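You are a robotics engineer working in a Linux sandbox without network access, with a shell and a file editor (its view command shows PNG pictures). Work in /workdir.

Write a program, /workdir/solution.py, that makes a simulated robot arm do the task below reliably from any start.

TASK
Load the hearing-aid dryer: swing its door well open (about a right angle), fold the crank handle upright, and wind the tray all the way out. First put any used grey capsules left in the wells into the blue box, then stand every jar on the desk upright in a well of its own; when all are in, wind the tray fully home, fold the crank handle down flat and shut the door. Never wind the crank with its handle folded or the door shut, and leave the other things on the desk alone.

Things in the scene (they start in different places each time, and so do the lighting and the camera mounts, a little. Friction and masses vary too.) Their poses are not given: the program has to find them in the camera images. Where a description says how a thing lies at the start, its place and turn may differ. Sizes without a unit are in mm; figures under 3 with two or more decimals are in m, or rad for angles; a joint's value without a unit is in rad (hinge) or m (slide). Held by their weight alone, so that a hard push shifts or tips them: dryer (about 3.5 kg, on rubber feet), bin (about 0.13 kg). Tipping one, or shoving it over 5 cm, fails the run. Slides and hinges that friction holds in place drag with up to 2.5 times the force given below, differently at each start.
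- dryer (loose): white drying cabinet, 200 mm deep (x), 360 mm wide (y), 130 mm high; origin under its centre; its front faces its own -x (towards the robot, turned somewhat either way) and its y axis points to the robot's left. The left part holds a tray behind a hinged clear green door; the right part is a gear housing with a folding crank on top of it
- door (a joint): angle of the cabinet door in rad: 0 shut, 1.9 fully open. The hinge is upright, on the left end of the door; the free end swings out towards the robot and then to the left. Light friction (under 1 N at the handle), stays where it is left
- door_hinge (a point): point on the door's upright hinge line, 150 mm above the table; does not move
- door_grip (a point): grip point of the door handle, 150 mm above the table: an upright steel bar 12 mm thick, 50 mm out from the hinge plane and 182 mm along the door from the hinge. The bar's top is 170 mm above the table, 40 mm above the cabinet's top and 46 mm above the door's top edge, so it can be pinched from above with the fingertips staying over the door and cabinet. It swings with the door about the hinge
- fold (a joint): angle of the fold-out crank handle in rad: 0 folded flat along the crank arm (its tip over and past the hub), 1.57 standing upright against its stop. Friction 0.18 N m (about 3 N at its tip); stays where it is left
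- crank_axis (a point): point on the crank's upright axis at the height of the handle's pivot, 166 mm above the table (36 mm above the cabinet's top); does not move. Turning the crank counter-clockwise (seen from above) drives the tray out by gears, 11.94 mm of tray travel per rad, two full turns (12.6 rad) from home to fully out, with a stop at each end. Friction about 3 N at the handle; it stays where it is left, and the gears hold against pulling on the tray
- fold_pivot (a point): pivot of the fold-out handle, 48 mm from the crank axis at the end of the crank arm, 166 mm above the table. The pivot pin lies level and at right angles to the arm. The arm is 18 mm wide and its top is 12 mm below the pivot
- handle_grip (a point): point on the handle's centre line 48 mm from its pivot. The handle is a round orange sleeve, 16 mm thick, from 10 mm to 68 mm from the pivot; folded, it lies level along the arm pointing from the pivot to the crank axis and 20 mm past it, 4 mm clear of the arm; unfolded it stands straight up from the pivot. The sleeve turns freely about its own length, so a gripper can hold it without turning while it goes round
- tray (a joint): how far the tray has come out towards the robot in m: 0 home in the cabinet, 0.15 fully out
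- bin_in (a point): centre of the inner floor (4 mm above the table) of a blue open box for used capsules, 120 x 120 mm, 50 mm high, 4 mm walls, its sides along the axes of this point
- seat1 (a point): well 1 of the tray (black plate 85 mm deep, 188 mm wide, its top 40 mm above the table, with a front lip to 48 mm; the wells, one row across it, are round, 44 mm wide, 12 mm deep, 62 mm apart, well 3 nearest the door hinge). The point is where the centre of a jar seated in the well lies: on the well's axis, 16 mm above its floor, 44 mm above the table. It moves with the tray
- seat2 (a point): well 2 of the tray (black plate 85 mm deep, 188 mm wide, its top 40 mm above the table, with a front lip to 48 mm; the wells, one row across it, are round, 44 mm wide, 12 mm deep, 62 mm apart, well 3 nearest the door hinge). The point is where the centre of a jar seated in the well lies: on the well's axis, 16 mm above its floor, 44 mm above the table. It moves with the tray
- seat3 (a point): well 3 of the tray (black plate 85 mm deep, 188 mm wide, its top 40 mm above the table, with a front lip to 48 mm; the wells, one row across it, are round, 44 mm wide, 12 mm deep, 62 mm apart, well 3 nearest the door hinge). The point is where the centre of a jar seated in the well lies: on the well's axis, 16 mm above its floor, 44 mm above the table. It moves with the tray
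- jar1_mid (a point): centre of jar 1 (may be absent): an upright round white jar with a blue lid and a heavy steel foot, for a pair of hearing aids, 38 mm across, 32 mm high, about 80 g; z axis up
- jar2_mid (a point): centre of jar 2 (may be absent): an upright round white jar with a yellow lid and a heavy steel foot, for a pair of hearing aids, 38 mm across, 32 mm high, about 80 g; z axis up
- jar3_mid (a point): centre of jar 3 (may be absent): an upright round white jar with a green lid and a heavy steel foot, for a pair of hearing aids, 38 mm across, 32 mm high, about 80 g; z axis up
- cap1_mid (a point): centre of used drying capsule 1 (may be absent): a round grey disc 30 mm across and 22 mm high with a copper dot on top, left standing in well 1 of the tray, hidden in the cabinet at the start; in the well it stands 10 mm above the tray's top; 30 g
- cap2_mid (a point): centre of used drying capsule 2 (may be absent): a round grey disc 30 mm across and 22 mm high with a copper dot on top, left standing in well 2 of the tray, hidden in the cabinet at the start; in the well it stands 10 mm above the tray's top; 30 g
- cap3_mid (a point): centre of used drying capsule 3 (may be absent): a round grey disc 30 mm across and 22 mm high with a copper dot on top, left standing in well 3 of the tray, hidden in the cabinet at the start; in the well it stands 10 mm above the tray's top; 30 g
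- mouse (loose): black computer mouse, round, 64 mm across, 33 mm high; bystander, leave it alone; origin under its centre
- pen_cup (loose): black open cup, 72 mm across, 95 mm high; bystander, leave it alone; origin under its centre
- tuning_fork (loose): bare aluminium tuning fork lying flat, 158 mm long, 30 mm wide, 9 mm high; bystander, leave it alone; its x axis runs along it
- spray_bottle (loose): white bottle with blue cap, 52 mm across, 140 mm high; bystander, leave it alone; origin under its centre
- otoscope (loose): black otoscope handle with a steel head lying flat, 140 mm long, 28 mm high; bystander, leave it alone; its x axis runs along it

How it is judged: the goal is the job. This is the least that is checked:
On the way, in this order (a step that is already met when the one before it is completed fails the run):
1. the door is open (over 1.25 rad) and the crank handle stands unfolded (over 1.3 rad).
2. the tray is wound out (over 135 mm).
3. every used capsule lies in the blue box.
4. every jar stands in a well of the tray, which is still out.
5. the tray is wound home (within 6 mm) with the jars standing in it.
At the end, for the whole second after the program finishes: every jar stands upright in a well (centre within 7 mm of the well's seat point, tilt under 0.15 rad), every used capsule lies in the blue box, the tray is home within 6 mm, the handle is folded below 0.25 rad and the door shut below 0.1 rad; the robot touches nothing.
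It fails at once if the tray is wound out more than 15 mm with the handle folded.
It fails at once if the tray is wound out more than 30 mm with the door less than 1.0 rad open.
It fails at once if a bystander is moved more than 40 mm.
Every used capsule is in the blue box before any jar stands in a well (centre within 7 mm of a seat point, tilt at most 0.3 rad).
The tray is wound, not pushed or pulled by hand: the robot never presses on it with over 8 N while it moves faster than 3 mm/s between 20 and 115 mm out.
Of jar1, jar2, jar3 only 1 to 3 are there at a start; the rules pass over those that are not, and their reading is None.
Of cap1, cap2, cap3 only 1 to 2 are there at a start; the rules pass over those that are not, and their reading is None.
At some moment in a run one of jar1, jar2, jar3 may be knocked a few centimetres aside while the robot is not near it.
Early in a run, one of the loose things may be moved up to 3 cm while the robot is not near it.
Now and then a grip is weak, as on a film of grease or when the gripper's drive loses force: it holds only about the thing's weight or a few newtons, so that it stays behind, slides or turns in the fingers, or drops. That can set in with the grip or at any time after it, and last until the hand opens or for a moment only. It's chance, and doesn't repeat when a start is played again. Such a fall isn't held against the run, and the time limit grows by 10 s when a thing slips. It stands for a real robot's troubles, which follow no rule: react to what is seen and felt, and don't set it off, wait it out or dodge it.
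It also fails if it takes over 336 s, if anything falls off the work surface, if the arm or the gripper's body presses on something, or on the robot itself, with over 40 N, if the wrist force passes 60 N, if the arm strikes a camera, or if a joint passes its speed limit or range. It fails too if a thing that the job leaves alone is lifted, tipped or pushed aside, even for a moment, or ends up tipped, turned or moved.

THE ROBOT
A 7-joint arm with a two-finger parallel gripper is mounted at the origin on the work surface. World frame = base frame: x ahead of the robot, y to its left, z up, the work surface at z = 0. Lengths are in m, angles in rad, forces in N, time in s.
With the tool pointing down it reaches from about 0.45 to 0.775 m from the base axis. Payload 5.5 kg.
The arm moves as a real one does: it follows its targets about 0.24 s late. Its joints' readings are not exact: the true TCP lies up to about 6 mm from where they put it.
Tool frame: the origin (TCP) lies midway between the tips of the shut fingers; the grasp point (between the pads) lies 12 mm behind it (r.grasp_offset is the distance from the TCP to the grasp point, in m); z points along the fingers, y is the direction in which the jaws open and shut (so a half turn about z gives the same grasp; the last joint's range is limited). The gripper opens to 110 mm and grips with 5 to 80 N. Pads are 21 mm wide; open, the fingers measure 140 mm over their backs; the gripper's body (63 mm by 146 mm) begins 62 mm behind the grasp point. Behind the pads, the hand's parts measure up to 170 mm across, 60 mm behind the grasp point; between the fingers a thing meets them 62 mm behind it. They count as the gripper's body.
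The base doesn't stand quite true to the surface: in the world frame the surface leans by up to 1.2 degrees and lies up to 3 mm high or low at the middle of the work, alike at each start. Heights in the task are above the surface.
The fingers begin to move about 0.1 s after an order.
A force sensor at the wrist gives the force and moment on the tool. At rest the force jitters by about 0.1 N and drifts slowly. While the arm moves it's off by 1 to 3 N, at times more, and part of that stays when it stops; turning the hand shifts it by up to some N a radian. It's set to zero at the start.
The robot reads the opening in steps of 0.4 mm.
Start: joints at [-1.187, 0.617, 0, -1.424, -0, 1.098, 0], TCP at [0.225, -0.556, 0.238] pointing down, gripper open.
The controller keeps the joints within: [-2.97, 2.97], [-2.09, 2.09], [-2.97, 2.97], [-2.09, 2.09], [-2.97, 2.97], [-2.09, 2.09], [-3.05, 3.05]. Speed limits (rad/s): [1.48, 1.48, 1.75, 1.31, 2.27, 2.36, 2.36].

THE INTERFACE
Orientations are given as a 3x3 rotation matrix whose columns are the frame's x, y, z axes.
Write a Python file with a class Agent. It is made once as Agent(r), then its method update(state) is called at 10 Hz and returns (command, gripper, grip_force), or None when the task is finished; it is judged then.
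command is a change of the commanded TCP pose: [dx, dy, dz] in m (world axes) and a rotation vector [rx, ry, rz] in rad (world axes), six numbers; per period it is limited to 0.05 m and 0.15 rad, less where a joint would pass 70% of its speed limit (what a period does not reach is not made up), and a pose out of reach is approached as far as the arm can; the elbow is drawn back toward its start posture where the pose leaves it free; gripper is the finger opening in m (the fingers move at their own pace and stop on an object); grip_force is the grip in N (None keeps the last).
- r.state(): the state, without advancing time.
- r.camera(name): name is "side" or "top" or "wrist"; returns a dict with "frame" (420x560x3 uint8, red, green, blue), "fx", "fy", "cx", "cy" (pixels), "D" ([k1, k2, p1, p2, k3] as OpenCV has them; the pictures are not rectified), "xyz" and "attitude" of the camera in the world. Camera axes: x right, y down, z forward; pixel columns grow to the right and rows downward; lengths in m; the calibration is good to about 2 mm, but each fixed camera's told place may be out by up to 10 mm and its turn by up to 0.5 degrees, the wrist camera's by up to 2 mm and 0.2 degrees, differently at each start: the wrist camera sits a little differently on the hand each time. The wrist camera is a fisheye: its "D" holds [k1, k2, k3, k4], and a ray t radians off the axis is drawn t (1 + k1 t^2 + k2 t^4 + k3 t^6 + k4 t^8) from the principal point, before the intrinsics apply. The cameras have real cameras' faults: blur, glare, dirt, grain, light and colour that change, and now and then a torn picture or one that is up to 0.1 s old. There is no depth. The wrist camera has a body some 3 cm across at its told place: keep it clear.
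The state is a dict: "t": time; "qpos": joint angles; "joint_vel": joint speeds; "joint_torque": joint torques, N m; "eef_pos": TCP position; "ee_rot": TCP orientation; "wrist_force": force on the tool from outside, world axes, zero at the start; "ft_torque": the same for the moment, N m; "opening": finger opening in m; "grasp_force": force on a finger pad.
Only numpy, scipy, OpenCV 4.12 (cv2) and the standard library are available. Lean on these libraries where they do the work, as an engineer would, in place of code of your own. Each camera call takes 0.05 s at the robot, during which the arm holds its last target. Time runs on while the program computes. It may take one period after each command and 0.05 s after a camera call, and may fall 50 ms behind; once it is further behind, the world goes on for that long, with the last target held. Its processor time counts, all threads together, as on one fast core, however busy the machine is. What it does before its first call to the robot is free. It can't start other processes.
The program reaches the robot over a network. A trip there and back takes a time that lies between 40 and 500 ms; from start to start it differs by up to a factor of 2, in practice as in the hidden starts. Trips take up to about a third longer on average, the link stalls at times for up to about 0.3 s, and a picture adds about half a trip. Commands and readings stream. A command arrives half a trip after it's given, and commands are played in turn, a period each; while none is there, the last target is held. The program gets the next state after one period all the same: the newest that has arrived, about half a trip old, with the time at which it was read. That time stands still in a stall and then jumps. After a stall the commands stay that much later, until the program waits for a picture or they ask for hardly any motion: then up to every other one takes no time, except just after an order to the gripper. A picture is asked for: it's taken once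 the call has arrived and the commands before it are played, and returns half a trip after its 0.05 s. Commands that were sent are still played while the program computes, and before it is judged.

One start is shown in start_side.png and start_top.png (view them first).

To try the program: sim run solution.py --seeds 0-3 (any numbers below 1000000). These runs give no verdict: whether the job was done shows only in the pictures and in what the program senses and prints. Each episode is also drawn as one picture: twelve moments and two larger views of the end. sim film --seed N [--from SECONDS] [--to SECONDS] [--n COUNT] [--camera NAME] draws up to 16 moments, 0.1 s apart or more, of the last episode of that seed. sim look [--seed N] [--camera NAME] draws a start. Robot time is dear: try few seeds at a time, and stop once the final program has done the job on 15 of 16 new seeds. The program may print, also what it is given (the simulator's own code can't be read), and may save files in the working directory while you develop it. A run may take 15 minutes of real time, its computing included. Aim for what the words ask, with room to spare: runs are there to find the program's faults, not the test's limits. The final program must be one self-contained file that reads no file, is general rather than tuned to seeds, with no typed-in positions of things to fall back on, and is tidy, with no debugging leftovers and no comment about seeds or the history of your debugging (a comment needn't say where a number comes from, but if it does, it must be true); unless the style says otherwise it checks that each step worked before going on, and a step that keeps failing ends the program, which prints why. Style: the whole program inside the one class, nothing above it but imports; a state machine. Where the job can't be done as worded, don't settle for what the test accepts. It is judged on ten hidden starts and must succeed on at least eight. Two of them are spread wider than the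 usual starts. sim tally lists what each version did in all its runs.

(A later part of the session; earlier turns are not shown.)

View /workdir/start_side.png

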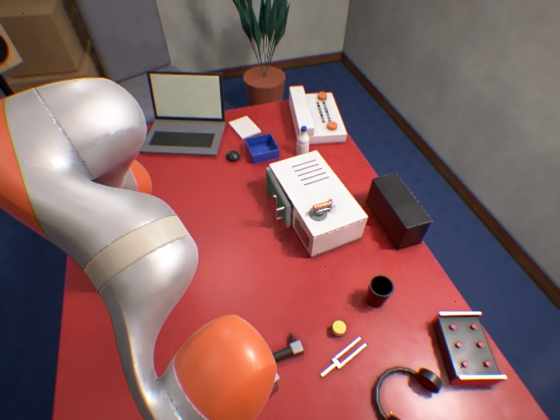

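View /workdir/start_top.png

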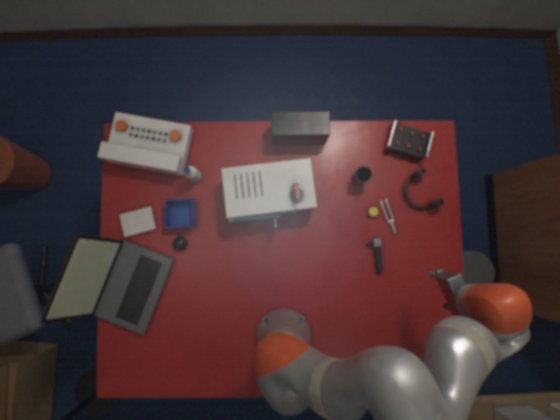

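```bash
cd /workdir; sed -n 1,560p solution.py
```

```bash
cd /workdir; sed -n 560,1090p solution.py
```

```text
import cv2
import numpy as np
from scipy.ndimage import uniform_filter1d
from scipy.optimize import least_squares
from scipy.spatial.transform import Rotation


class Agent:
    """Loads the hearing-aid dryer.

    A state machine: each state is a generator that yields one command per period, checks its
    own result and returns the next state. Unless called "world", coordinates are in the dryer's
    frame, whose z = 0 is the desk. A hand pose is (x, y, z, yaw, tilt): the wrist camera sits on
    the side that yaw points to, and tilt leans the hand that way about the jaw axis.
    """

    # Shape of the dryer.
    CABINET = (0.200, 0.360)
    CABINET_TOP = 0.130
    VENTS_Y = (0.030, 0.055, 0.080, 0.105, 0.130)
    HINGE = np.array([-0.100, 0.172])
    BAR = (0.182, 0.050)
    DOOR_OPEN = 1.65
    CRANK = np.array([-0.045, -0.105, 0.166])
    CRANK_ARM = 0.048
    SLEEVE = (0.010, 0.068)
    CRANK_OUT = 4 * np.pi
    GEAR = 0.01194
    TRAY_HOME = np.array([-0.035, 0.067, 0.040])
    WELL_PITCH = 0.062
    WELL_DEPTH = 0.012

    # Shape of the loose things.
    COLOURS = ("blue", "yellow", "green")
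    JAR_RADIUS, JAR_HEIGHT = 0.019, 0.032
    JAR_GRIP = 0.014  # How far below the lid's top the fingertips go.
    CAPSULE_RADIUS, CAPSULE_HEIGHT = 0.015, 0.022
    BOX_SIDE, BOX_HEIGHT = 0.120, 0.050
    BOTTLE_HEIGHT = 0.140

    # The robot.
    PERIOD = 0.1
    SHOULDER = np.array([0.0, 0.0, 0.36])
    WRIST_TO_TCP = 0.2835
    MIN_WRIST_REACH = 0.422
    DESK_LEAN = (-0.009, 0.005)  # Pitch and roll of the desk against the base, from wrist pictures.
    WIDE = 0.110
    SPEED, TURN_RATE = 0.25, 1.1
    TRAY_YAW = -np.pi / 2  # Jaws across the row: the hand then fits between door and cabinet.

    MAX_FAILURES = 6

    # ------------------------------------------------------------------ state machine

    def __init__(self, r):
        self.r = r
        self.state = r.state()
        self.sent_pos = np.array(self.state["eef_pos"])
        self.sent_rot = np.array(self.state["ee_rot"])
        self.sent_tilt = 0.0
        self.jaws, self.grip_force = self.WIDE, 20.0
        self.force_zero = np.zeros(3)
        self.contact = None    # Point and force at which the last guarded move was stopped.

        self.mount_error = np.zeros(3)
        self.white_balance = np.ones(3, np.float32)
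        self.pad_shots = []
        self.set_dryer(np.zeros(4))
        self.door = self.crank = self.fold = 0.0
        self.tray = None       # Centre of the tray's top.
        self.box = None        # (x, y, yaw) of the blue box.
        self.box_view = None   # Hand pose for looking into the box.
        self.box_contents = []
        self.bottle = None
        self.box_pose = None   # Hand pose for letting go in the box's middle.
        self.tidy_shots = []   # The desk as it was before any capsule was carried over it.
        self.tidy_tray = None  # Likewise the tray.
        self.tray_view_height = 0.16
        self.capsules = []     # Tops of the capsules that stand in the wells.
        self.capsule_count = self.boxed = 0
        self.jars = None       # Colour -> lid, for the jars not yet in a well.
        self.known_jars = set()
        self.false_lids = []
        self.jar_origin = self.jar_axis = None
        self.jar = None        # Colour of the jar being handled.
        self.seated = {}       # Colour -> well.
        self.searches = 0

        self.failures = {}
        self.step = self.find_dryer
        self.running = self.step()

    def update(self, state):
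        self.state = state
        while self.step is not None:
            try:
                return next(self.running), self.jaws, self.grip_force
            except StopIteration as finished:
                self.step = finished.value
                self.running = self.step() if self.step else None
        return None

    def attempt(self):
        """How often the present state has failed."""
        return self.failures.get(self.step.__name__, 0)

    def retry(self, why, then=None):
        """Count a failure of the present state and name the state that recovers from it."""
        name = self.step.__name__
        self.failures[name] = self.attempt() + 1
        if self.failures[name] >= self.MAX_FAILURES:
            print(f"Giving up, {name} keeps failing: {why}.")
            return None
        print(f"{self.state['t']:.0f} s, {name}: {why}; trying again.")
        return then or self.step

    # ------------------------------------------------------------------ states

    def find_dryer(self):
        self.set_dryer(np.zeros(4))
        self.pad_shots.append(self.shoot("wrist"))
        camera = ("top", "side")[self.attempt() % 2]
        x, y, yaw = self.find_rectangle(self.shoot(camera), "white", self.CABINET,
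                                        self.CABINET_TOP, 0.8)
        self.set_dryer([x, y, 0, yaw])
        yield from self.rise(0.30)
        if not (yield from self.survey_dryer()):
            return self.retry("the wrist camera does not see the dryer")
        return self.open_door

    def open_door(self):
        fault = yield from self.swing_door(self.DOOR_OPEN)
        return self.retry(fault) if fault else self.unfold_handle

    def unfold_handle(self):
        fault = yield from self.set_handle(upright=True)
        return self.retry(fault) if fault else self.wind_out

    def wind_out(self):
        fault = yield from self.wind(self.CRANK_OUT)
        self.tray = self.TRAY_HOME - [self.GEAR * self.crank, 0, 0]
        return self.retry(fault) if fault else self.find_box

    def find_box(self):
        """Find the blue box in a fixed camera, then measure it from above."""
        camera = ("top", "side")[self.attempt() % 2]
        size = (self.BOX_SIDE, self.BOX_SIDE)
        self.box = self.find_rectangle(self.shoot(camera), "blue", size, self.BOX_HEIGHT, 0.8)
        self.box_view = [self.box[0], self.box[1] + 0.01, 0.32, self.TRAY_YAW, 0]
        shot = yield from self.look(self.box_view)
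        self.box, quality = self.fit_edges(
            [shot], "blue", self.rectangle((0, 0, self.BOX_HEIGHT), size, 15),
            lambda x, points, _: self.turned(points * [x[3], x[3], 1], *x[:3]),
            [*self.find_rectangle(shot, "blue", size, self.BOX_HEIGHT, 0.8), 1], [0.005, 0.005, 0.05, 0.02], (6, 3))
        self.box = self.box[:3]
        if quality < 0.5:
            yield from self.look_at_crank()
            return self.retry("the blue box is not found")
        self.tidy_shots = [shot, self.shoot("top"), self.shoot("side")]
        # Let go low in the box if there is room for the hand, else with its body above all bystanders.
        # Once the spray bottle is placed, other bright patches (glare, paper) do no harm.
        self.bottle = self.find_bottle(shot)
        self.box_pose, crowding = self.choose_grasp(shot, np.r_[self.box[:2], 0.028], 0.04, slack=0.02)
        if crowding > (0 if self.bottle is None else 1):
            self.box_pose[2:] = 0.078, self.TRAY_YAW, 0
        return self.check_wells

    def check_wells(self):
        """Count the capsules, and go on to the jars only when all are in the box."""
        shot = yield from self.look_at_tray()
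        if not shot:
            return self.retry("the tray is not seen where the crank should have brought it")
        self.tidy_tray = self.tidy_tray or shot
        tops = (self.find_capsule_in_well(shot, well) for well in range(3))
        self.capsules = [top for top in tops if top is not None]
        self.capsule_count = max(self.capsule_count, len(self.capsules) + self.boxed, 1)
        if self.capsules:
            return self.pick_capsule
        return self.find_jars if self.boxed == self.capsule_count else self.pick_stray_capsule

    def pick_capsule(self):
        pose = np.r_[self.capsules[0][:2], self.tray[2] + 0.0033, self.TRAY_YAW, 0]
        pose[0] = max(pose[0], self.tray[0] - 0.004)  # Keeps the outer finger off the tray's lip.
        self.jaws = 0.041
        yield from self.move(self.at_height(pose, 0.10), self.at_height(pose, 0.058), speed=0.15)
        fault = yield from self.pick_up(pose, 2 * self.CAPSULE_RADIUS, speed=0.025)
        return self.retry(fault, self.check_wells) if fault else self.box_capsule

    def pick_stray_capsule(self):
        """Pick up a capsule that has fallen on the tray or on the desk."""
        shot = yield from self.look_at_tray()
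        spot = shot and self.find_capsule_on_tray(shot)
        if spot is None:
            yield from self.rise(0.22)
            shots = [(yield from self.look(self.box_view)), self.shoot("top"), self.shoot("side")]
            if self.count_boxed(shots[0]) > self.boxed:
                self.boxed += 1
                return self.check_wells
            for guess in self.find_new_things(shots)[:3]:
                shot = yield from self.look(self.view_of(guess))
                spot = self.find_capsule_on_desk(shot, guess)
                if spot is not None:
                    break
            else:
                return self.retry("a capsule is missing")
        pose, crowding = self.choose_grasp(shot, spot, 0.05, (0, 0.45, -0.45))
        if crowding == np.inf:
            return self.retry("there is no room to grip the fallen capsule")
        self.jaws = 0.05
        yield from self.rise(0.19)
        yield from self.move(self.at_height(pose, 0.19), pose + [0, 0, 0.04, 0, 0], speed=0.12)
        fault = yield from self.pick_up(pose, 2 * self.CAPSULE_RADIUS, tolerance=0.011)
        return self.retry(fault, self.check_wells) if fault else self.box_capsule

    def box_capsule(self):
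        width = self.state["opening"]
        aside = self.turned([0.02 * (-1) ** self.boxed, 0, 0], 0, 0, self.box_pose[3])
        pose = self.box_pose + np.r_[aside, 0, 0]
        if any(np.linalg.norm(other[:2] - pose[:2]) < 0.06 for other in self.box_contents):
            pose[2] = max(pose[2], 0.048)
        # The way leads over the open door, and over its taller bar if the box stands far forward.
        start = self.pose()
        height = 0.165 if min(start[0], pose[0]) > self.tray[0] - 0.03 else 0.20
        route = self.at_height(start, height), self.at_height(pose, height), self.at_height(pose, 0.085)
        held = yield from self.travel(*route, speed=0.2, until=lambda: not self.holds(width, 0.01))
        if held:
            yield from self.move(route[-1])
            self.zero_force()
            yield from self.move(pose, speed=0.07, limit=5)
        yield from self.let_go(max(0.04, width + 0.004), 0.2)
        seen = self.count_boxed((yield from self.look(self.box_view)))
        if not held and seen <= self.boxed:
            return self.retry("the capsule slipped from the fingers", self.check_wells)
        self.boxed += 1
        self.failures.clear()
        return self.find_jars if self.boxed == self.capsule_count == 2 else self.check_wells

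    def find_jars(self):
        """Search the desk, each time from another side, for jars that are not in a well."""
        first = self.jars is None
        self.searches += 1
        yield from self.rise(0.26)
        shot = yield from self.look([-0.16, (-0.08, -0.2)[self.searches % 2], 0.40, 0, 0])
        fixed = self.tidy_shots[1:] if first else []
        self.survey = shot
        self.jars = self.locate_jars(shot, fixed)
        missing = self.known_jars - {*self.jars, *self.seated}
        if missing:
            return self.retry(f"the {missing.pop()} jar is hidden or has fallen over")
        if self.jars:
            return self.pick_jar
        return self.wind_home if self.seated else self.retry("no jar is to be seen")

    def pick_jar(self):
        self.jar = min(self.jars, key=lambda colour: np.linalg.norm(self.jars[colour] - self.tray))
        yield from self.rise(0.19)
        shot, lid = yield from self.look_at_jar(self.jar, self.jars[self.jar])
        if lid is None:
            if self.jar not in self.known_jars:
                self.false_lids.append(self.jars[self.jar])
            return self.retry(f"the {self.jar} jar is not where it seemed to be", self.find_jars)
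        self.known_jars.add(self.jar)
        self.jars[self.jar] = lid
        opening = 0.056
        pose, crowding = self.choose_grasp(shot, lid - [0, 0, self.JAR_GRIP], opening, (0, 0.4))
        if crowding == np.inf:
            return self.retry(f"there is no room to grip the {self.jar} jar")
        # The slanting view from close by shows that the jar is still there, and how high it stands.
        shot = yield from self.look(self.at_height(pose, 0.18), pose + [0, 0, 0.055, 0, 0], opening=opening)
        closer, quality = self.fit_slanting_lid(shot, lid)
        if quality > 0.6 and np.linalg.norm(closer - lid) < 0.006:
            pose[:3] += closer - lid
        elif not self.covers_desk(shot, lid):
            return self.retry(f"the {self.jar} jar has moved")
        if self.over_tray(lid):
            pose[2] = max(pose[2], self.tray[2] + 0.012)
        else:
            self.jar_origin = pose
        fault = yield from self.pick_up(pose, 2 * self.JAR_RADIUS)
        # The jar's axis in the hand's frame: the pads square it up in the jaws' direction only.
        self.jar_axis = self.leaned_axes(pose)[2] * [1, 0, 1]
        return self.retry(fault) if fault else self.carry_jar

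    def carry_jar(self):
        """Bring the jar, upright, over the farthest free well."""
        tilt = max(np.arcsin(self.jar_axis[0]), -0.12)  # Any less would lean the hand on the door.
        if not (yield from self.carry(np.r_[self.well(self.free_well()), self.TRAY_YAW, tilt])):
            return self.retry(f"the {self.jar} jar slipped from the fingers", self.find_jars)
        return self.seat_jar

    def seat_jar(self):
        """Lower the jar into the well, moving over when the well's rim pushes it aside."""
        well, pose = self.free_well(), self.pose()
        axis = self.leaned_axes(pose) @ self.jar_axis
        lid = pose[:3] + self.JAR_GRIP * axis
        seen, quality = self.fit_slanting_lid(self.shoot("wrist"), lid)
        if quality > 0.6:
            lid[1:] = seen[1:]  # The jar may have slid along the pads.
        pose[:3] += self.well(well) - (lid - self.JAR_HEIGHT * axis)
        rim = pose[2]
        floor = max(rim - self.WELL_DEPTH + 0.001, self.tray[2] + 0.004 + 0.011 * abs(pose[4]))
        yield from self.move(self.at_height(pose, rim + 0.006), speed=0.06)
        self.grip_force = 8  # Lets a jar that meets something slide rather than press.
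        for _ in range(3):
            self.zero_force()
            if (yield from self.move(self.at_height(pose, floor), speed=0.009, limit=2)):
                break
            point, push = self.contact
            if point[2] < rim - self.WELL_DEPTH / 2:
                break
            pose[:2] += 0.0035 * push[:2] / np.linalg.norm(push[:2]) * [0.5, 1]
            yield from self.move(self.at_height(pose, point[2] + 0.004), speed=0.03)
        else:
            return self.retry(f"the {self.jar} jar does not go into its well", self.put_jar_back)
        yield from self.let_go(0.047, 0.10)
        self.seated[self.jar] = well
        return self.check_jar

    def put_jar_back(self):
        """Stand a jar that sits askew in the fingers on the desk, to grip it afresh."""
        if not (yield from self.carry(self.jar_origin)):
            return self.retry(f"the {self.jar} jar slipped from the fingers", self.find_jars)
        yield from self.move(self.jar_origin + [0, 0, 0.02, 0, 0], speed=0.06)
        self.zero_force()
        yield from self.move(self.jar_origin, speed=0.012, limit=2)
        yield from self.let_go(0.056, 0.10)
        self.jars[self.jar] = self.jar_origin[:3] + [0, 0, self.JAR_GRIP]
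        return self.pick_jar

    def check_jar(self):
        shot = yield from self.look_at_tray()
        if not shot:
            return self.retry("the tray is not recognised")
        seat = self.well(self.seated[self.jar]) + [0, 0, self.JAR_HEIGHT - self.WELL_DEPTH]
        lid, quality = self.fit_lid(shot, seat)
        if quality < 0.4 or np.linalg.norm(lid - seat) > 0.005 or not self.stands_out(shot, seat):
            del self.seated[self.jar]
            self.jars[self.jar] = seat
            return self.retry(f"the {self.jar} jar is not seated", self.pick_jar)
        del self.jars[self.jar]
        self.failures.clear()
        if self.jars:
            return self.pick_jar
        return self.wind_home if len(self.seated) == len(self.COLOURS) else self.find_jars

    def wind_home(self):
        yield from self.rise(0.29)
        if not (yield from self.look_at_crank()):
            return self.retry("the crank is not recognised")
        fault = yield from self.wind(0.0)
        return self.retry(fault) if fault else self.fold_handle

    def fold_handle(self):
        fault = yield from self.set_handle(upright=False)
        return self.retry(fault) if fault else self.shut_door

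    def shut_door(self):
        fault = yield from self.swing_door(0.0)
        if fault:
            return self.retry(fault)
        print("Done")
        return None

    # ------------------------------------------------------------------ door and crank
    # These skills return None when they have worked, and otherwise what went wrong.

    def door_point(self, angle, along, out, z):
        s, c = np.sin(angle), np.cos(angle)
        return np.r_[self.HINGE + [-along * s - out * c, -along * c + out * s], z]

    def door_pose(self, angle, z, tilt):
        """Pads around the door's bar at height z, jaws along the bar's way."""
        bar = self.door_point(angle, *self.BAR, z)
        yaw = np.arctan2(*self.BAR) - angle
        return np.r_[bar + self.hand_axes(yaw, tilt)[:, 2] * self.r.grasp_offset, yaw, tilt]

    def look_at_door(self):
        shot = yield from self.look_at_dryer([-0.105, 0.09, 0.38, np.pi / 2, 0])
        if shot:
            self.door = self.measure_door(shot)
        return shot

    def swing_door(self, goal):
        if not (yield from self.look_at_door()):
            return "the dryer is not recognised"
        # The bar passes close to the base: leaning the hand toward the hinge keeps it in reach.
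        hinge = self.to_world(np.r_[self.HINGE, 0])
        lack = self.MIN_WRIST_REACH - np.hypot(*hinge[:2]) + np.hypot(*self.BAR)
        tilt = np.arcsin(np.clip(lack / self.WRIST_TO_TCP, 0, 0.5))
        self.jaws = 0.07
        yield from self.move(self.door_pose(self.door, 0.20, tilt))
        fault = yield from self.take(self.door_pose(self.door, 0.157, tilt), 0.012, 8)
        if not fault:
            angles = self.ramp(self.door, goal, 0.45)
            fault, i = yield from self.guide([self.door_pose(a, 0.157, tilt) for a in angles], 0.012)
            self.door = angles[i]
        yield from self.let_go(0.04, 0.20)
        self.door = self.measure_door((yield from self.look(self.door_pose(self.door, 0.28, 0))))
        if abs(self.door - goal) > 0.07:
            return fault or f"the door stays at {self.door:.2f} rad"
        return None

    def handle_point(self, crank, fold, length):
        reach = self.CRANK_ARM - length * np.cos(fold)
        return self.CRANK + [reach * np.cos(crank), reach * np.sin(crank), length * np.sin(fold)]

    def look_at_crank(self):
        shot = yield from self.look_at_dryer([self.CRANK[0], self.CRANK[1] + 0.04, 0.29, 0, 0])
        return shot is not None and self.measure_crank(shot)

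    def set_handle(self, upright):
        if not (yield from self.look_at_crank()):
            return "the crank is not recognised"
        yaw = (self.crank + np.pi / 2) % np.pi - np.pi / 2
        goal, beyond = (np.pi / 2, 0.075) if upright else (0.0, -0.02)
        # The sleeve swivels between the pads about its tip, so the hand follows the tip's arc.
        offset = [0.003 * np.cos(self.crank), 0.003 * np.sin(self.crank), -0.008]

        def pose(fold):
            return np.r_[self.handle_point(self.crank, fold, self.SLEEVE[1]) + offset, yaw, 0]

        self.jaws = 0.045
        yield from self.move(pose(self.fold) + [0, 0, 0.04, 0, 0])
        fault = yield from self.take(pose(self.fold), 0.016, 12)
        if not fault:
            angles = self.ramp(self.fold, goal + beyond, 0.5)
            fault, _ = yield from self.guide([pose(a) for a in angles], 0.016)
        yield from self.let_go(0.045, 0.26)
        if not (yield from self.look_at_crank()):
            return "the crank is not recognised"
        if abs(self.fold - goal) > 0.15:
            return fault or f"the handle stays at {self.fold:.2f} rad"
        return None

    def wind(self, goal):
        if self.fold < 1.4:
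            fault = yield from self.set_handle(upright=True)
            if fault:
                return fault

        def pose(crank, fold):
            return np.r_[self.handle_point(crank, fold, 0.055) - [0, 0, self.r.grasp_offset], 0, 0]

        self.jaws = 0.05
        yield from self.move(pose(self.crank, self.fold) + [0, 0, 0.045, 0, 0])
        fault = yield from self.take(pose(self.crank, self.fold), 0.016, 25)
        if not fault:
            angles = self.ramp(self.crank, goal + 0.035 * np.sign(goal - self.crank), 0.9)
            folds = np.minimum(self.fold + 0.03 * np.arange(len(angles)), np.pi / 2)
            fault, i = yield from self.guide(list(map(pose, angles, folds)), 0.016)
            self.crank = angles[i]
        yield from self.let_go(0.05, 0.26)
        if not (yield from self.look_at_crank()):
            return "the crank is not recognised"
        if abs(self.crank - goal) > 0.12:
            return fault or f"the crank stays at {self.crank:.2f} rad"
        return None

    # ------------------------------------------------------------------ gripping

    def holds(self, width, tolerance=0.004):
        return abs(self.state["opening"] - width) < tolerance

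    def grip_is_weak(self):
        return self.state["grasp_force"] < 0.25 * self.grip_force

    def shut_jaws(self):
        """Shut the jaws and wait until they have stopped."""
        self.jaws = 0.0
        before = self.state["opening"]
        yield from self.wait(2.0, lambda: self.state["opening"] < before - 0.002)
        for _ in range(12):
            before = self.state["opening"]
            yield from self.wait(0.15)
            if abs(self.state["opening"] - before) < 0.0006:
                break

    def take(self, pose, width, force, speed=0.06, tolerance=0.004):
        """Lower the open jaws to pose and shut them on something of the given width."""
        self.zero_force()
        if not (yield from self.move(pose, speed=speed, limit=8)):
            return "the fingers met something on the way down"
        self.zero_force()
        opening, self.grip_force = self.jaws, force
        yield from self.shut_jaws()
        if self.holds(width, tolerance) and self.grip_is_weak():
            print(f"{self.state['t']:.0f} s, {self.step.__name__}: the grip feels weak; gripping again.")
            yield from self.let_go(opening, 0)
            yield from self.shut_jaws()
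        if not self.holds(width, tolerance):
            return f"the jaws shut to {self.state['opening'] * 1000:.0f} mm"
        return None

    def pick_up(self, pose, width, speed=0.06, tolerance=0.004):
        """Take a loose thing and lift it a little; if that fails, back off with open jaws."""
        opening = self.jaws
        fault = yield from self.take(pose, width, 20, speed, tolerance)
        if not fault:
            yield from self.move(pose + [0, 0, 0.025, 0, 0], speed=0.05)
            if not self.holds(width, tolerance):
                fault = "the load slipped from the fingers as they rose"
            elif self.grip_is_weak():
                fault = "the grip grew weak"
                yield from self.move(pose + [0, 0, 0.001, 0, 0], speed=0.05, limit=5)
        if fault:
            yield from self.let_go(opening, 0.11)
        return fault

    def carry(self, goal):
        """Take the held jar round the cabinet's front corner to above goal; False if it is lost.

        It goes low, so that a fall does little harm, unless the survey shows the tall cup in the way.
        """
        ends = self.pose(), goal
        route = np.array([ends[0], *(np.r_[min(end[0], self.tray[0]), end[1:]] for end in ends), ends[1]])
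        track = np.vstack([np.linspace(a, b, 30) for a, b in zip(route, route[1:])])[:, None, :3] * [1, 1, 0]
        swept = self.project(self.survey, track + self.cylinder((0, 0, 0.06), 0.05, 0.03))
        tall_map, _ = self.clutter_maps(self.survey, self.tray)
        route[:, 2] = 0.125 if self.sample(tall_map, swept).max() > 1 else 0.082
        route[:, 2] += 0.05 * np.abs(route[:, 4]).max()

        def lost():
            return not self.holds(2 * self.JAR_RADIUS, 0.008)

        if (yield from self.travel(*route, speed=0.16, until=lost)):
            yield from self.move(route[-1])
        return not lost()

    def let_go(self, opening, height):
        self.jaws = opening
        yield from self.wait(2.0, lambda: self.state["opening"] > opening - 0.003)
        yield from self.rise(height, speed=0.12)

    def guide(self, poses, width):
        """Lead a held handle along poses, giving way to forces across the path.

        Returns the fault, if any, and the index of the last pose reached with the handle held.
        """
        poses = np.array(poses)
        tangents = np.gradient(poses[:, :3], axis=0)
        tangents /= np.linalg.norm(tangents, axis=1, keepdims=True) + 1e-12
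        give, weak = np.zeros(5), 0
        for i, pose in enumerate(poses):
            first = max(0, i - 25)
            tcp = self.to_local(self.state["eef_pos"]) - give[:3]
            reached = first + np.argmin(np.linalg.norm(poses[first:i + 1, :3] - tcp, axis=1))
            force = self.force()
            if not self.holds(width):
                return "the handle slipped from the fingers", reached
            weak = weak + 1 if self.grip_is_weak() else 0
            if weak > 3:
                return "the grip grew weak", reached
            if np.linalg.norm(force) > 25:
                return "the handle resists too much", reached
            across = force - tangents[reached] * (force @ tangents[reached])
            give[:3] = np.clip(give[:3] + 1e-4 * self.PERIOD * across, -0.006, 0.006)
            yield self.command(pose + give)
        yield from self.settle(0.003)
        return None if self.holds(width) else "the handle slipped from the fingers", len(poses) - 1
```

```text

    # ------------------------------------------------------------------ motion

    def set_dryer(self, pose):
        """Set the dryer's world pose (x, y, z, yaw)."""
        self.dryer = np.array(pose, float)
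        self.axes = Rotation.from_euler("zyx", [pose[3], *self.DESK_LEAN]).as_matrix()

    def shift_dryer(self, x, y, z, yaw):
        self.set_dryer(np.r_[self.to_world([x, y, z]), self.dryer[3] + yaw])

    def to_world(self, points):
        return np.asarray(points) @ self.axes.T + self.dryer[:3]

    def to_local(self, points):
        return (np.asarray(points) - self.dryer[:3]) @ self.axes

    def zero_force(self):
        self.force_zero = np.array(self.state["wrist_force"])

    def force(self):
        return (self.state["wrist_force"] - self.force_zero) @ self.axes

    @staticmethod
    def hand_axes(yaw, tilt):
        return Rotation.from_euler("ZY", [yaw, np.pi + tilt]).as_matrix()

    def bearing(self, point):
        """Direction from the base to point: the yaw at which the last joint is centred."""
        x, y, _ = self.to_world(point)
        return np.arctan2(y, x) - self.dryer[3]

    def leaned_axes(self, pose):
        """The hand's axes at pose: too near the base, it leans outward to stay within reach."""
        pos, rot = self.to_world(pose[:3]), self.axes @ self.hand_axes(*pose[3:])
        lack = self.MIN_WRIST_REACH - np.linalg.norm(pos - self.WRIST_TO_TCP * rot[:, 2] - self.SHOULDER)
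        lean = np.array([-pos[1], pos[0], 0]) / np.hypot(*pos[:2]) * max(lack, 0) / self.WRIST_TO_TCP
        return self.axes.T @ Rotation.from_rotvec(lean).as_matrix() @ rot

    def command(self, pose):
        """The command that makes pose the target."""
        pos, rot = self.to_world(pose[:3]), self.axes @ self.leaned_axes(pose)
        change = np.r_[pos - self.sent_pos, Rotation.from_matrix(rot @ self.sent_rot.T).as_rotvec()]
        self.sent_pos, self.sent_rot, self.sent_tilt = pos, rot, pose[4]
        return change

    def pose(self):
        """The hand pose last commanded."""
        point = self.to_local(self.sent_pos)
        jaw = self.sent_rot[:, 1] @ self.axes
        centre = self.bearing(point)
        yaw = centre + (np.arctan2(-jaw[0], jaw[1]) - centre + np.pi) % (2 * np.pi) - np.pi
        return np.r_[point, yaw, self.sent_tilt]

    @staticmethod
    def ease(samples, window):
        """Round off the start, the corners and the end of a sampled path."""
        padded = np.concatenate([[samples[0]] * (window // 2), samples, [samples[-1]] * (window // 2)])
        return uniform_filter1d(padded, window, axis=0, mode="nearest")[1:]

    def ramp(self, start, goal, rate):
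        return self.ease(np.linspace(start, goal, int(abs(goal - start) / rate / self.PERIOD) + 2), 7)

    def travel(self, *poses, speed=SPEED, until=lambda: False):
        """Pass through poses; False if until() stopped the hand on the way."""
        samples = [self.pose()]
        for pose in np.array(poses, float):
            change = pose - samples[-1]
            time = max(np.linalg.norm(change[:3]) / speed, abs(change[3]) / self.TURN_RATE,
                       abs(change[4]) / 0.4)
            samples.extend(np.linspace(samples[-1], pose, int(time / self.PERIOD) + 2)[1:])
        for pose in self.ease(samples, 3):
            if until():
                return False
            yield self.command(pose)
        return True

    def move(self, *poses, speed=SPEED, limit=np.inf):
        """Travel and come to rest at the last pose; False if an upward force above limit stopped the hand."""
        free = yield from self.travel(*poses, speed=speed, until=lambda: self.force()[2] > limit)
        arrived = free and (yield from self.settle(0.0006, limit))
        if not free or self.force()[2] > limit:
            yield from self.back_off()
            return False
        if not arrived and limit == np.inf:
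            # The controller drops what a period does not reach: make that up.
            self.sent_pos, self.sent_rot = np.array(self.state["eef_pos"]), np.array(self.state["ee_rot"])
            yield from self.travel(poses[-1], speed=0.1)
            yield from self.settle(0.0006)
        return True

    def back_off(self):
        """Ease off a contact, and note its place and its peak force."""
        point, forces = self.to_local(self.state["eef_pos"]), []
        for _ in range(5):
            forces.append(self.force())
            yield self.command(np.r_[point + [0, 0, 0.001], self.pose()[3:]])
        self.contact = point, max(forces, key=np.linalg.norm)

    @staticmethod
    def at_height(pose, height):
        return np.r_[pose[:2], height, pose[3:]]

    def rise(self, height, speed=SPEED):
        pose = self.pose()
        if pose[2] < height:
            yield from self.travel(self.at_height(pose, height), speed=speed)

    def wait(self, seconds, until=lambda: False):
        end = self.state["t"] + seconds
        while self.state["t"] < end and not until():
            yield np.zeros(6)
        return until()

    def settle(self, tolerance, limit=np.inf):
        def arrived():
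            return (np.linalg.norm(self.state["eef_pos"] - self.sent_pos) < tolerance
                    and np.abs(self.state["ee_rot"] - self.sent_rot).max() < 10 * tolerance
                    and np.abs(self.state["joint_vel"]).max() < 0.03)

        return (yield from self.wait(1.8, lambda: arrived() or self.force()[2] > limit))

    # ------------------------------------------------------------------ finding the dryer's parts

    def look(self, *poses, opening=WIDE):
        self.jaws = opening
        yield from self.move(*poses)
        return self.shoot("wrist")

    def survey_dryer(self):
        """Find the dryer in a view of its whole top."""
        shot = yield from self.look([-0.07, 0, 0.38, 0, 0])
        self.pad_shots.append(shot)
        self.calibrate_mount()
        x, y, yaw = self.find_rectangle(shot, "white", self.CABINET, self.CABINET_TOP, 0.3)
        self.shift_dryer(x, y, 0, yaw)
        return self.fit_dryer(shot, 0.01)

    def look_at_dryer(self, pose):
        """A picture from pose to which the dryer has been fitted anew, or None."""
        for _ in range(2):
            shot = yield from self.look(pose)
            if self.fit_dryer(shot, 0.001):
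                return shot
            if not (yield from self.survey_dryer()):
                break
        return None

    def calibrate_mount(self):
        """Find how the wrist camera really sits on the hand from the open fingers' outlines."""
        edges = []
        for y in (-self.WIDE / 2, self.WIDE / 2):
            corners = [(-0.0103, 1.2 * y, 0), (-0.0103, y, 0), (0.0103, y, 0), (0.0103, y, -0.025)]
            edges += [self.line(a, b, 10) for a, b in zip(corners, corners[1:])]

        def place(error, points, shot):
            return self.to_local(shot["tcp"] + (points - error) @ shot["hand"].T)

        self.mount_error = np.zeros(3)
        shots = [dict(shot, clear=np.ones_like(shot["clear"])) for shot in self.pad_shots]
        error, quality = self.fit_edges(shots, None, np.vstack(edges), place, np.zeros(3),
                                        [0.002] * 3, (8, 5, 3))
        if quality > 0.5:
            self.mount_error = error

    def fit_dryer(self, shot, height_spread):
        top = self.CABINET_TOP
        edges = [self.rectangle((0, 0, top), self.CABINET, 40)]
        for y in self.VENTS_Y:
            edges += [self.line((-0.03, y + 0.0025, top), (0.07, y + 0.0025, top), 3),
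                      self.line((0.07, y - 0.0025, top), (-0.03, y - 0.0025, top), 3)]

        def place(x, points, _):
            # x is the pose and how far an overexposed top seems to swell past its outline.
            outward = np.sign(points) * (np.abs(points) > np.r_[self.CABINET, 1] / 2 - 1e-6)
            return self.turned(points + x[4] * outward + [0, 0, x[2]], x[0], x[1], x[3])

        x, quality = self.fit_edges([shot], "white", np.vstack(edges), place, np.zeros(5),
                                    [0.01, 0.01, height_spread, 0.05, 0.001], (12, 6, 3))
        if quality < 0.7:
            return False
        self.shift_dryer(*x[:4])
        # The top also serves as the wrist camera's white card.
        card = self.sample(shot["image"], self.project(shot, self.grid((0, 0, top), 0.09, 0.01)))
        white = np.median(card, axis=(0, 1)) + 1
        shot["image"] *= white[1] / white
        self.white_balance *= white[1] / white
        return True

    def measure_door(self, shot):
        """The door angle at which the outlines of the door and its handle match the picture best."""
        def at(along, out, z):
            return self.door_point(0, along, out, z)

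        along, out = self.BAR
        edges = [self.line(at(0.06, 0.015, 0.124), at(0.204, 0.015, 0.124), 16),
                 self.line(at(0.14, 0.003, 0.124), at(0.204, 0.003, 0.124), 8),
                 self.circle(at(along, out, 0.170), 0.006, 16)]
        edges += [self.line(at(along + side, 0.018, z), at(along + side, 0.042, z), 4)
                  for side in (-0.004, 0.004) for z in (0.045, 0.097)]
        hinge = np.r_[self.HINGE, 0]
        angles = np.arange(max(0, self.door - 0.6), min(1.9, self.door + 0.6), 0.004)
        turns = Rotation.from_rotvec(np.outer(angles, [0, 0, -1])).as_matrix()
        swung = np.einsum("aij,nkj->anki", turns, np.vstack(edges) - hinge) + hinge
        pixels, _, slopes = self.edge_profiles(shot, None, swung.reshape(-1, 2, 3), np.arange(-1.5, 2))
        strength = slopes.max(axis=1) * self.in_view(shot, pixels)
        score = (strength / (strength + 5)).reshape(len(angles), -1).mean(axis=1)
        self.dbg = angles, score
        # Where glare hides the door, the angle at which it was last felt wins.
        return angles[np.argmax(uniform_filter1d(score, 3) - 0.3 * np.clip(abs(angles - self.door), 0, 0.25))]

    def measure_crank(self, shot):
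        """Fit the crank and fold angles to the orange sleeve's silhouette."""
        region = self.silhouette(shot, self.cylinder(self.CRANK - [0, 0, 0.01], 0.062, 0.082))
        orange = self.feature(shot, "orange") * region
        level = np.sort(orange, axis=None)[-150]
        mask = (orange > max(0.3 * level, 0.02)).astype(np.uint8)
        mask = cv2.morphologyEx(cv2.morphologyEx(mask, cv2.MORPH_CLOSE, self.disc(7)), cv2.MORPH_OPEN, self.disc(4))
        count, labels, stats, _ = cv2.connectedComponentsWithStats(mask)
        if count < 2:
            return False
        blob = np.argwhere(labels == 1 + np.argmax(stats[1:, cv2.CC_STAT_AREA]))[:, ::-1]
        ring = self.circle((0, 0, 0), 1.0, 24)[:, 0, :2]
        extents = (blob @ ring.T).max(axis=0)

        def misfit(x):
            # Seen end on, the sleeve's side mirrors the cabinet: a share of its length is pale.
            crank, fold, blur, pale = x
            lengths = self.SLEEVE[0] + 0.05 * pale * np.sin(fold) ** 4, self.SLEEVE[1]
            foot, tip = (self.handle_point(crank, fold, length) for length in lengths)
            pin = np.array([-np.sin(crank), np.cos(crank), 0])
            rim = 0.008 * ring @ [pin, np.cross(pin, tip - foot) / np.linalg.norm(tip - foot)]
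            outline = self.project(shot, np.vstack([foot + rim, tip + rim]))
            return np.r_[(outline @ ring.T).max(axis=0) + blur - extents, pale]

        guesses = [(self.crank + turn, fold, 0, 0.3) for turn in np.arange(-3, 3.2, 0.3)
                   for fold in (0.05, 0.5, 1.0, 1.5)]
        guesses.sort(key=lambda x: np.abs(misfit(x)).sum())
        bounds = ([-np.inf, 0, -3, 0], [np.inf, np.pi / 2, 3, 1])
        best = min((least_squares(misfit, x, bounds=bounds, loss="soft_l1", max_nfev=20)
                    for x in guesses[:4]), key=lambda fit: fit.cost)
        self.crank_misfit = np.abs(best.fun).mean(), level, *best.x[2:]
        if np.abs(best.fun).mean() > 2.5:
            return False
        self.crank += (best.x[0] - self.crank + np.pi) % (2 * np.pi) - np.pi
        self.fold = best.x[1]
        return True

    def well(self, index):
        return self.tray + [0, (index - 1) * self.WELL_PITCH, 0]

    def free_well(self):
        return max(set(range(3)) - set(self.seated.values()))

    def look_at_tray(self):
        """A picture of the wound-out tray to which it has been fitted anew, or None."""
        expected = self.TRAY_HOME - [self.GEAR * self.crank, 0, 0]
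        view = np.array([expected[0], expected[1] + 0.035, self.tray_view_height, self.TRAY_YAW, 0])
        yield from self.rise(0.16)
        shot = yield from self.look(self.at_height(view, min(self.pose()[2], 0.26)), view)
        outline = self.rectangle((-0.003, 0, 0), (0.091, 0.188), 20)
        outline[:20, :, 2] += 0.008  # The front lip.
        tray, quality = self.fit_edges([shot], "tray", outline, lambda x, points, _: points + x,
                                       expected, [0.003, 0.003, 0.002], (10, 6, 4))
        if quality < 0.4:
            self.tray_view_height += 0.02
            return None
        # Blur makes the black plate look smaller, and so lower, than it is.
        self.tray = np.r_[tray[:2], max(tray[2] + 0.001, expected[2])]
        return shot

    # ------------------------------------------------------------------ finding the loose things

    def view_of(self, point):
        """The hand pose from which the camera looks down on point and its surroundings."""
        return [point[0] + 0.018, point[1] + 0.055, 0.24, self.TRAY_YAW, 0]

    def look_at_jar(self, colour, guess):
        """A picture from right above the jar near guess, and the top of its lid (or None)."""
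        aside = 0.0
        for _ in range(3):
            shot = yield from self.look(self.view_of(guess + [0, aside, 0]))
            lid = self.find_lid(shot, colour, guess, 0.12)
            if lid is None:  # Glare may have bleached the lid: its outline will do.
                outline, quality = self.fit_lid(shot, guess)
                lid = outline if quality > 0.75 and self.covers_desk(shot, outline) else None
            if lid is None and not aside:
                aside = -0.08
            elif lid is not None and np.linalg.norm(lid - guess) > 0.015:
                guess = lid
            else:
                break
        return shot, lid

    def find_spots(self, shot, feature, centre, reach, radius):
        """Spots of about the given radius within reach of centre: (strength, point), best first."""
        cell = radius / 8
        points = self.grid(centre, reach + 3 * radius, cell)
        pixels = self.project(shot, points)
        plan = self.sample(self.feature(shot, feature), pixels)
        narrow = cv2.morphologyEx(plan, cv2.MORPH_TOPHAT, self.disc(13))
        strength = cv2.GaussianBlur(cv2.erode(narrow, self.disc(4)), (0, 0), 2.5)
        peaks = ((strength == cv2.dilate(strength, self.disc(8))) & (strength > 0.01)
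                 & (self.sample(shot["clear"], pixels) > 0.5) & self.within_reach(points)
                 & (np.linalg.norm(points - centre, axis=2) < reach))
        return sorted(zip(strength[peaks], points[peaks]), key=lambda spot: -spot[0])

    def fit_disc(self, shot, feature, centre, radius):
        """Centre of a level disc at centre's height, and the quality of the fit."""
        x, quality = self.fit_edges([shot], feature, self.circle((0, 0, 0), 1.0, 48),
                                    lambda x, points, _: points * x[2] + [x[0], x[1], centre[2]],
                                    [*centre[:2], radius], [0.005, 0.005, 0.0003], (10, 5, 3))
        return np.r_[x[:2], centre[2]], quality * (abs(x[2] - radius) < 0.0025)

    def fit_lid(self, shot, centre):
        return self.fit_disc(shot, None, centre, self.JAR_RADIUS)

    def fit_slanting_lid(self, shot, centre):
        """Correct a well-known lid, mainly in height. Its near edge, where its side shows, is left out."""
        rim = self.circle((0, 0, 0), 1.0, 64)
        away = (centre - self.to_local(shot["xyz"]))[:2]
        far = rim[rim[:, 0, :2] @ away > -0.3 * np.linalg.norm(away)]
        x, quality = self.fit_edges([shot], None, far, lambda x, points, _: points * x[3] + x[:3],
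                                    [*centre, self.JAR_RADIUS], [0.001, 0.001, 0.003, 0.002], (10, 5, 3))
        return x[:3], quality

    def slide(self, shot, point, height):
        """The point at height on the line of sight through point."""
        eye = self.to_local(shot["xyz"])
        return eye + (point - eye) * (height - eye[2]) / (point[2] - eye[2])

    def over_tray(self, point):
        return np.all(np.abs(point - self.tray)[:2] < (0.052, 0.103))

    def may_be_lid(self, point):
        """The jars are on this side of the open door; the blue things beyond it are no lids."""
        return point[1] < self.HINGE[1] + 0.02 and all(
            np.linalg.norm(point - other) > 0.02 for other in self.false_lids)

    def find_lid(self, shot, colour, centre, reach):
        """Top of the lid of an upright jar of the given colour within reach of centre, or None."""
        centre = np.r_[centre[:2], self.JAR_HEIGHT]
        for strength, spot in self.find_spots(shot, colour, centre, reach, self.JAR_RADIUS)[:6]:
            raised = self.slide(shot, spot, self.tray[2] + self.JAR_HEIGHT - self.WELL_DEPTH / 2)
            if strength > 0.06 and self.may_be_lid(spot):
                lid, quality = self.fit_lid(shot, raised if self.over_tray(raised) else spot)
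                if quality > 0.55:
                    return lid
        return None

    def locate_jars(self, shot, fixed):
        """Lids of the unseated jars that the wrist's picture shows, or both fixed cameras' do."""
        centre = np.r_[self.to_local([0.5, 0, 0])[:2], self.JAR_HEIGHT]
        jars = {}
        for colour in (colour for colour in self.COLOURS if colour not in self.seated):
            lid = self.find_lid(shot, colour, centre, 0.6)
            if lid is None and fixed:
                top, side = ([spot for strength, spot in self.find_spots(view, colour, centre, 0.6, self.JAR_RADIUS)
                              if strength > 0.05 and self.may_be_lid(spot)] for view in fixed)
                lid = next((a for a in top for b in side if np.linalg.norm(a - b) < 0.035), None)
            if lid is not None:
                jars[colour] = lid
        return jars

    def ring_values(self, shot, feature, centre, radius):
        return self.sample(self.feature(shot, feature), self.project(shot, self.circle(centre, radius, 24)))

    def covers_desk(self, shot, centre, radius):
        """Whether none of the desk's red shows on a circle."""
        return self.ring_values(shot, "red", centre, radius).max() < 0.15

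    def stands_out(self, shot, top):
        """Whether something lighter than the black plate around it has its top there."""
        plate = self.tray + self.block((-0.036, -0.088, 0), (0.036, 0.088, 0), 0.004)
        near = plate[np.abs(np.linalg.norm(plate - self.slide(shot, top, self.tray[2]), axis=1) - 0.034) < 0.008]
        around = self.sample(self.feature(shot, "light"), self.project(shot, near[None]))
        return np.median(self.ring_values(shot, "light", top, 0.007)) - np.percentile(around, 65) > 0.15

    def find_capsule_in_well(self, shot, well):
        top = self.well(well) + [0, 0, self.CAPSULE_HEIGHT - self.WELL_DEPTH]
        for strength, spot in self.find_spots(shot, "copper", top, 0.009, 0.009)[:1]:
            if strength > 0.05:
                return self.fit_disc(shot, "copper", spot, 0.009)[0]
        if self.stands_out(shot, top):  # Glare can bleach the copper dot.
            centre, quality = self.fit_disc(shot, "white", top, self.CAPSULE_RADIUS + 0.0005)
            if quality > 0.7 and np.linalg.norm(centre - top) < 0.008:
                return centre
        return None

    def find_capsule_on_tray(self, shot):
        """Where the fingertips should go for a capsule that lies anyhow on the tray, or None."""
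        top = np.array([0, 0, 0.018])
        spots = [spot for well in range(3) if self.stands_out(shot, self.well(well) + top)
                 for spot in self.find_spots(shot, "grey", self.well(well) + top, 0.012, 0.014)]
        shot["new"] = self.feature(shot, "grey") - self.feature(self.tidy_tray, "grey")
        shot["new"] = np.maximum(shot["new"] - np.median(shot["new"]), 0)
        for strength, spot in spots + self.find_spots(shot, "new", self.tray + top, 0.12, 0.014):
            if strength > 0.12 and self.over_tray(spot):
                return np.r_[spot[:2], self.tray[2] + 0.011]
        return None

    def find_capsule_on_desk(self, shot, guess):
        for strength, spot in self.find_spots(shot, "neutral", guess, 0.04, 0.014)[:1]:
            if strength > 0.2:
                return np.r_[spot[:2], 0.011]
        return None

    def find_new_things(self, shots):
        """Small grey things on the desk that the tidy pictures do not show, clearest first."""
        centre = np.r_[(self.tray[:2] + self.box[:2]) / 2, 0.02]
        found = []
        for shot, tidy in zip(shots, self.tidy_shots):
            shot["new"] = np.maximum(self.feature(shot, "neutral") - self.feature(tidy, "neutral"), 0)
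            found += [spot for spot in self.find_spots(shot, "new", centre, 0.5, 0.016)
                      if spot[0] > 0.06 and not self.in_box(spot[1]) and not self.over_tray(spot[1])]
        return [point for _, point in sorted(found, key=lambda spot: -spot[0])]

    def find_bottle(self, shot):
        """Top of the spray bottle's blue cap, if it stands near the box."""
        for strength, spot in self.find_spots(shot, "blue", np.r_[self.box[:2], self.BOTTLE_HEIGHT], 0.25, 0.013):
            if strength > 0.12 and not self.in_box(self.slide(shot, spot, self.BOX_HEIGHT), 0.01):
                return spot
        return None

    def in_box(self, point, margin=0.0):
        offset = self.turned(point - np.r_[self.box[:2], 0], 0, 0, -self.box[2])
        return np.abs(offset[:2]).max() < self.BOX_SIDE / 2 + margin

    def count_boxed(self, shot):
        spots = self.find_spots(shot, "not blue", np.r_[self.box[:2], 0.024], 0.08, 0.014)
        self.box_contents = [spot for strength, spot in spots if strength > 0.3 and self.in_box(spot)]
        return len(self.box_contents)

    @staticmethod
    def turned(points, x, y, yaw):
        return np.asarray(points) @ Rotation.from_euler("z", yaw).as_matrix().T + [x, y, 0]

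    @staticmethod
    def block(low, high, cell=0.008):
        """Points that fill a box."""
        steps = [np.linspace(a, b, int(np.ceil((b - a) / cell)) + 1) for a, b in zip(low, high)]
        return np.stack(np.meshgrid(*steps), -1).reshape(-1, 3)

    def obstacles(self):
        """Known things as upright blocks: x, y, yaw, half length, half width, height."""
        wall = self.BOX_SIDE / 2 - 0.002
        bottle = [] if self.bottle is None else [(*self.bottle[:2], 0, 0.034, 0.034, self.BOTTLE_HEIGHT)]
        return [*bottle,
                (0, 0, 0, *np.divide(self.CABINET, 2), self.CABINET_TOP),
                (*self.CRANK[:2], 0, 0.03, 0.03, 0.16),
                (*self.handle_point(self.crank, self.fold, 0)[:2], 0, 0.012, 0.012, 0.235),
                (*self.door_point(self.door, 0.102, 0.009, 0)[:2], -self.door, 0.007, 0.102, 0.124),
                (*self.door_point(self.door, 0.182, 0.035, 0)[:2], -self.door, 0.021, 0.006, 0.17),
                (*self.tray[:2], 0, 0.0425, 0.094, 0.04),
                (self.tray[0] - 0.0455, self.tray[1], 0, 0.003, 0.094, 0.048),
                *((*self.turned([wall, 0, 0], *self.box[:2], yaw)[:2], yaw, 0.002, wall, self.BOX_HEIGHT)
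                  for yaw in self.box[2] + np.arange(4) * np.pi / 2)]

    def clutter_maps(self, shot, tcp):
        """Images of what it costs to put the hand's body, and its fingers, where bystanders show."""
        redness, brightness = self.feature(shot, "red"), shot["image"][..., 0]
        foreign = (redness < 0.4 * np.percentile(redness[shot["clear"]], 70)) & shot["clear"]
        for known in (self.cylinder(np.r_[tcp[:2], 0], 0.024, tcp[2] + 0.018),
                      self.turned(self.block((-0.067, -0.067, 0), (0.067, 0.067, 0.054), 1), *self.box),
                      self.tray + self.block((-0.054, -0.1, -0.03), (0.048, 0.1, 0.02), 1),
                      self.block((-0.104, -0.184, 0), (0.104, 0.184, self.CABINET_TOP), 0.04)):
            foreign &= ~self.silhouette(shot, known)
        # Glare is foreign too, but neither dark nor sharp. Only broad things can be tall.
        dark = foreign & (brightness < 0.7 * np.median(brightness[shot["clear"]]))
        sharp = foreign & (cv2.morphologyEx(redness, cv2.MORPH_GRADIENT, self.disc(5)) > 0.12)
        narrow = self.disc(0.014 * shot["fx"] / (self.to_local(shot["xyz"])[2] - 0.09))
        broad, broad_dark = (cv2.morphologyEx(mask.astype(np.uint8), cv2.MORPH_OPEN, narrow)
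                             for mask in (foreign, dark))
        return (broad + 100.0 * broad_dark).astype(np.float32), 50 * (dark | sharp).astype(np.float32)

    def choose_grasp(self, shot, tcp, opening, tilts=(0,), slack=0.0):
        """The hand pose at tcp that keeps best clear of everything, and how crowded it still is.

        Crowding is 0 with room all round and infinite if the hand would touch a known thing.
        slack is how far the hand may be shifted across the jaws.
        """
        tall_map, low_map = self.clutter_maps(shot, tcp)
        mount = (shot["xyz"] - shot["tcp"]) @ shot["hand"]
        body = self.block((-0.032 - slack, -0.073, -0.072), (0.032 + slack, 0.073, -0.072))
        finger = self.block((-0.011, opening / 2, -0.012), (0.011, opening / 2 + 0.015, 0), 0.004)
        solid = np.vstack([body, finger, finger * [1, -1, 1], mount + self.block([-0.018] * 3, [0.018] * 3, 0.02)])
        body_room = self.block((-0.044 - slack, -0.085, -0.072), (0.044 + slack, 0.085, -0.072))
        finger_room = self.block((-0.017, opening / 2, -0.012), (0.017, opening / 2 + 0.022, 0), 0.004)
        rooms = ((tall_map, body_room), (low_map, np.vstack([finger_room, finger_room * [1, -1, 1]])))
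        blocks = [((x, y, 0), Rotation.from_euler("z", yaw).as_matrix(), size)
                  for x, y, yaw, *size in self.obstacles()]

        def crowding(yaw, tilt):
            axes = self.leaned_axes(np.r_[tcp, yaw, tilt])
            points = tcp + solid @ axes.T
            gap = min((np.abs((points - middle) @ turn) - size).max(axis=1).min() for middle, turn, size in blocks)
            if gap < 0.002:
                return np.inf
            return (max(0, 0.01 - gap) / 0.005) ** 2 + max(0, abs(axes[2, 1]) - 0.03) + sum(
                self.sample(chart, self.project(shot, tcp + room[None] @ axes.T)).mean() for chart, room in rooms)

        yaws = self.TRAY_YAW + np.arange(-16, 40) * np.pi / 24
        options = [(yaw, tilt) for yaw in yaws if abs(yaw - self.bearing(tcp)) < 2.8 for tilt in tilts]
        best = min(options, key=lambda x: crowding(*x) + 0.001 * abs(x[0] - self.TRAY_YAW) + 5 * abs(x[1]))
        return np.r_[tcp, best], crowding(*best)

    # ------------------------------------------------------------------ image tools

    def shoot(self, name):
        """Take a picture, with a mask of the pixels that the hand does not hide."""
        shot = dict(self.r.camera(name), name=name)
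        self.state = self.r.state()
        shot["image"] = cv2.GaussianBlur(shot["frame"].astype(np.float32), (0, 0), 1.0)
        shot["clear"] = np.pad(np.ones(np.subtract(shot["frame"].shape[:2], 8), bool), 4)
        if name == "wrist":
            shot["tcp"], shot["hand"] = np.array(self.state["eef_pos"]), np.array(self.state["ee_rot"])
            shot["image"] *= self.white_balance
            rows, columns = np.indices(shot["clear"].shape)
            shot["clear"] &= rows < 342 - 28 * (columns / 280 - 1) ** 2  # The gripper's body.
            gap = self.state["opening"] / 2 - 0.002
            finger = np.array([(x, gap + y, z) for x in (-0.014, 0.014)
                               for y, z in ((0, 0.002), (0.019, 0.002), (0, -0.06), (0.024, -0.06))])
            for side in (-1, 1):
                corners = shot["tcp"] + (finger * [1, side, 1]) @ shot["hand"].T
                shot["clear"] &= ~self.silhouette(shot, self.to_local(corners))
        return shot

    def project(self, shot, points):
        points = np.asarray(points, float)
        origin, lens = shot["xyz"], cv2.projectPoints
        if shot["name"] == "wrist":
```

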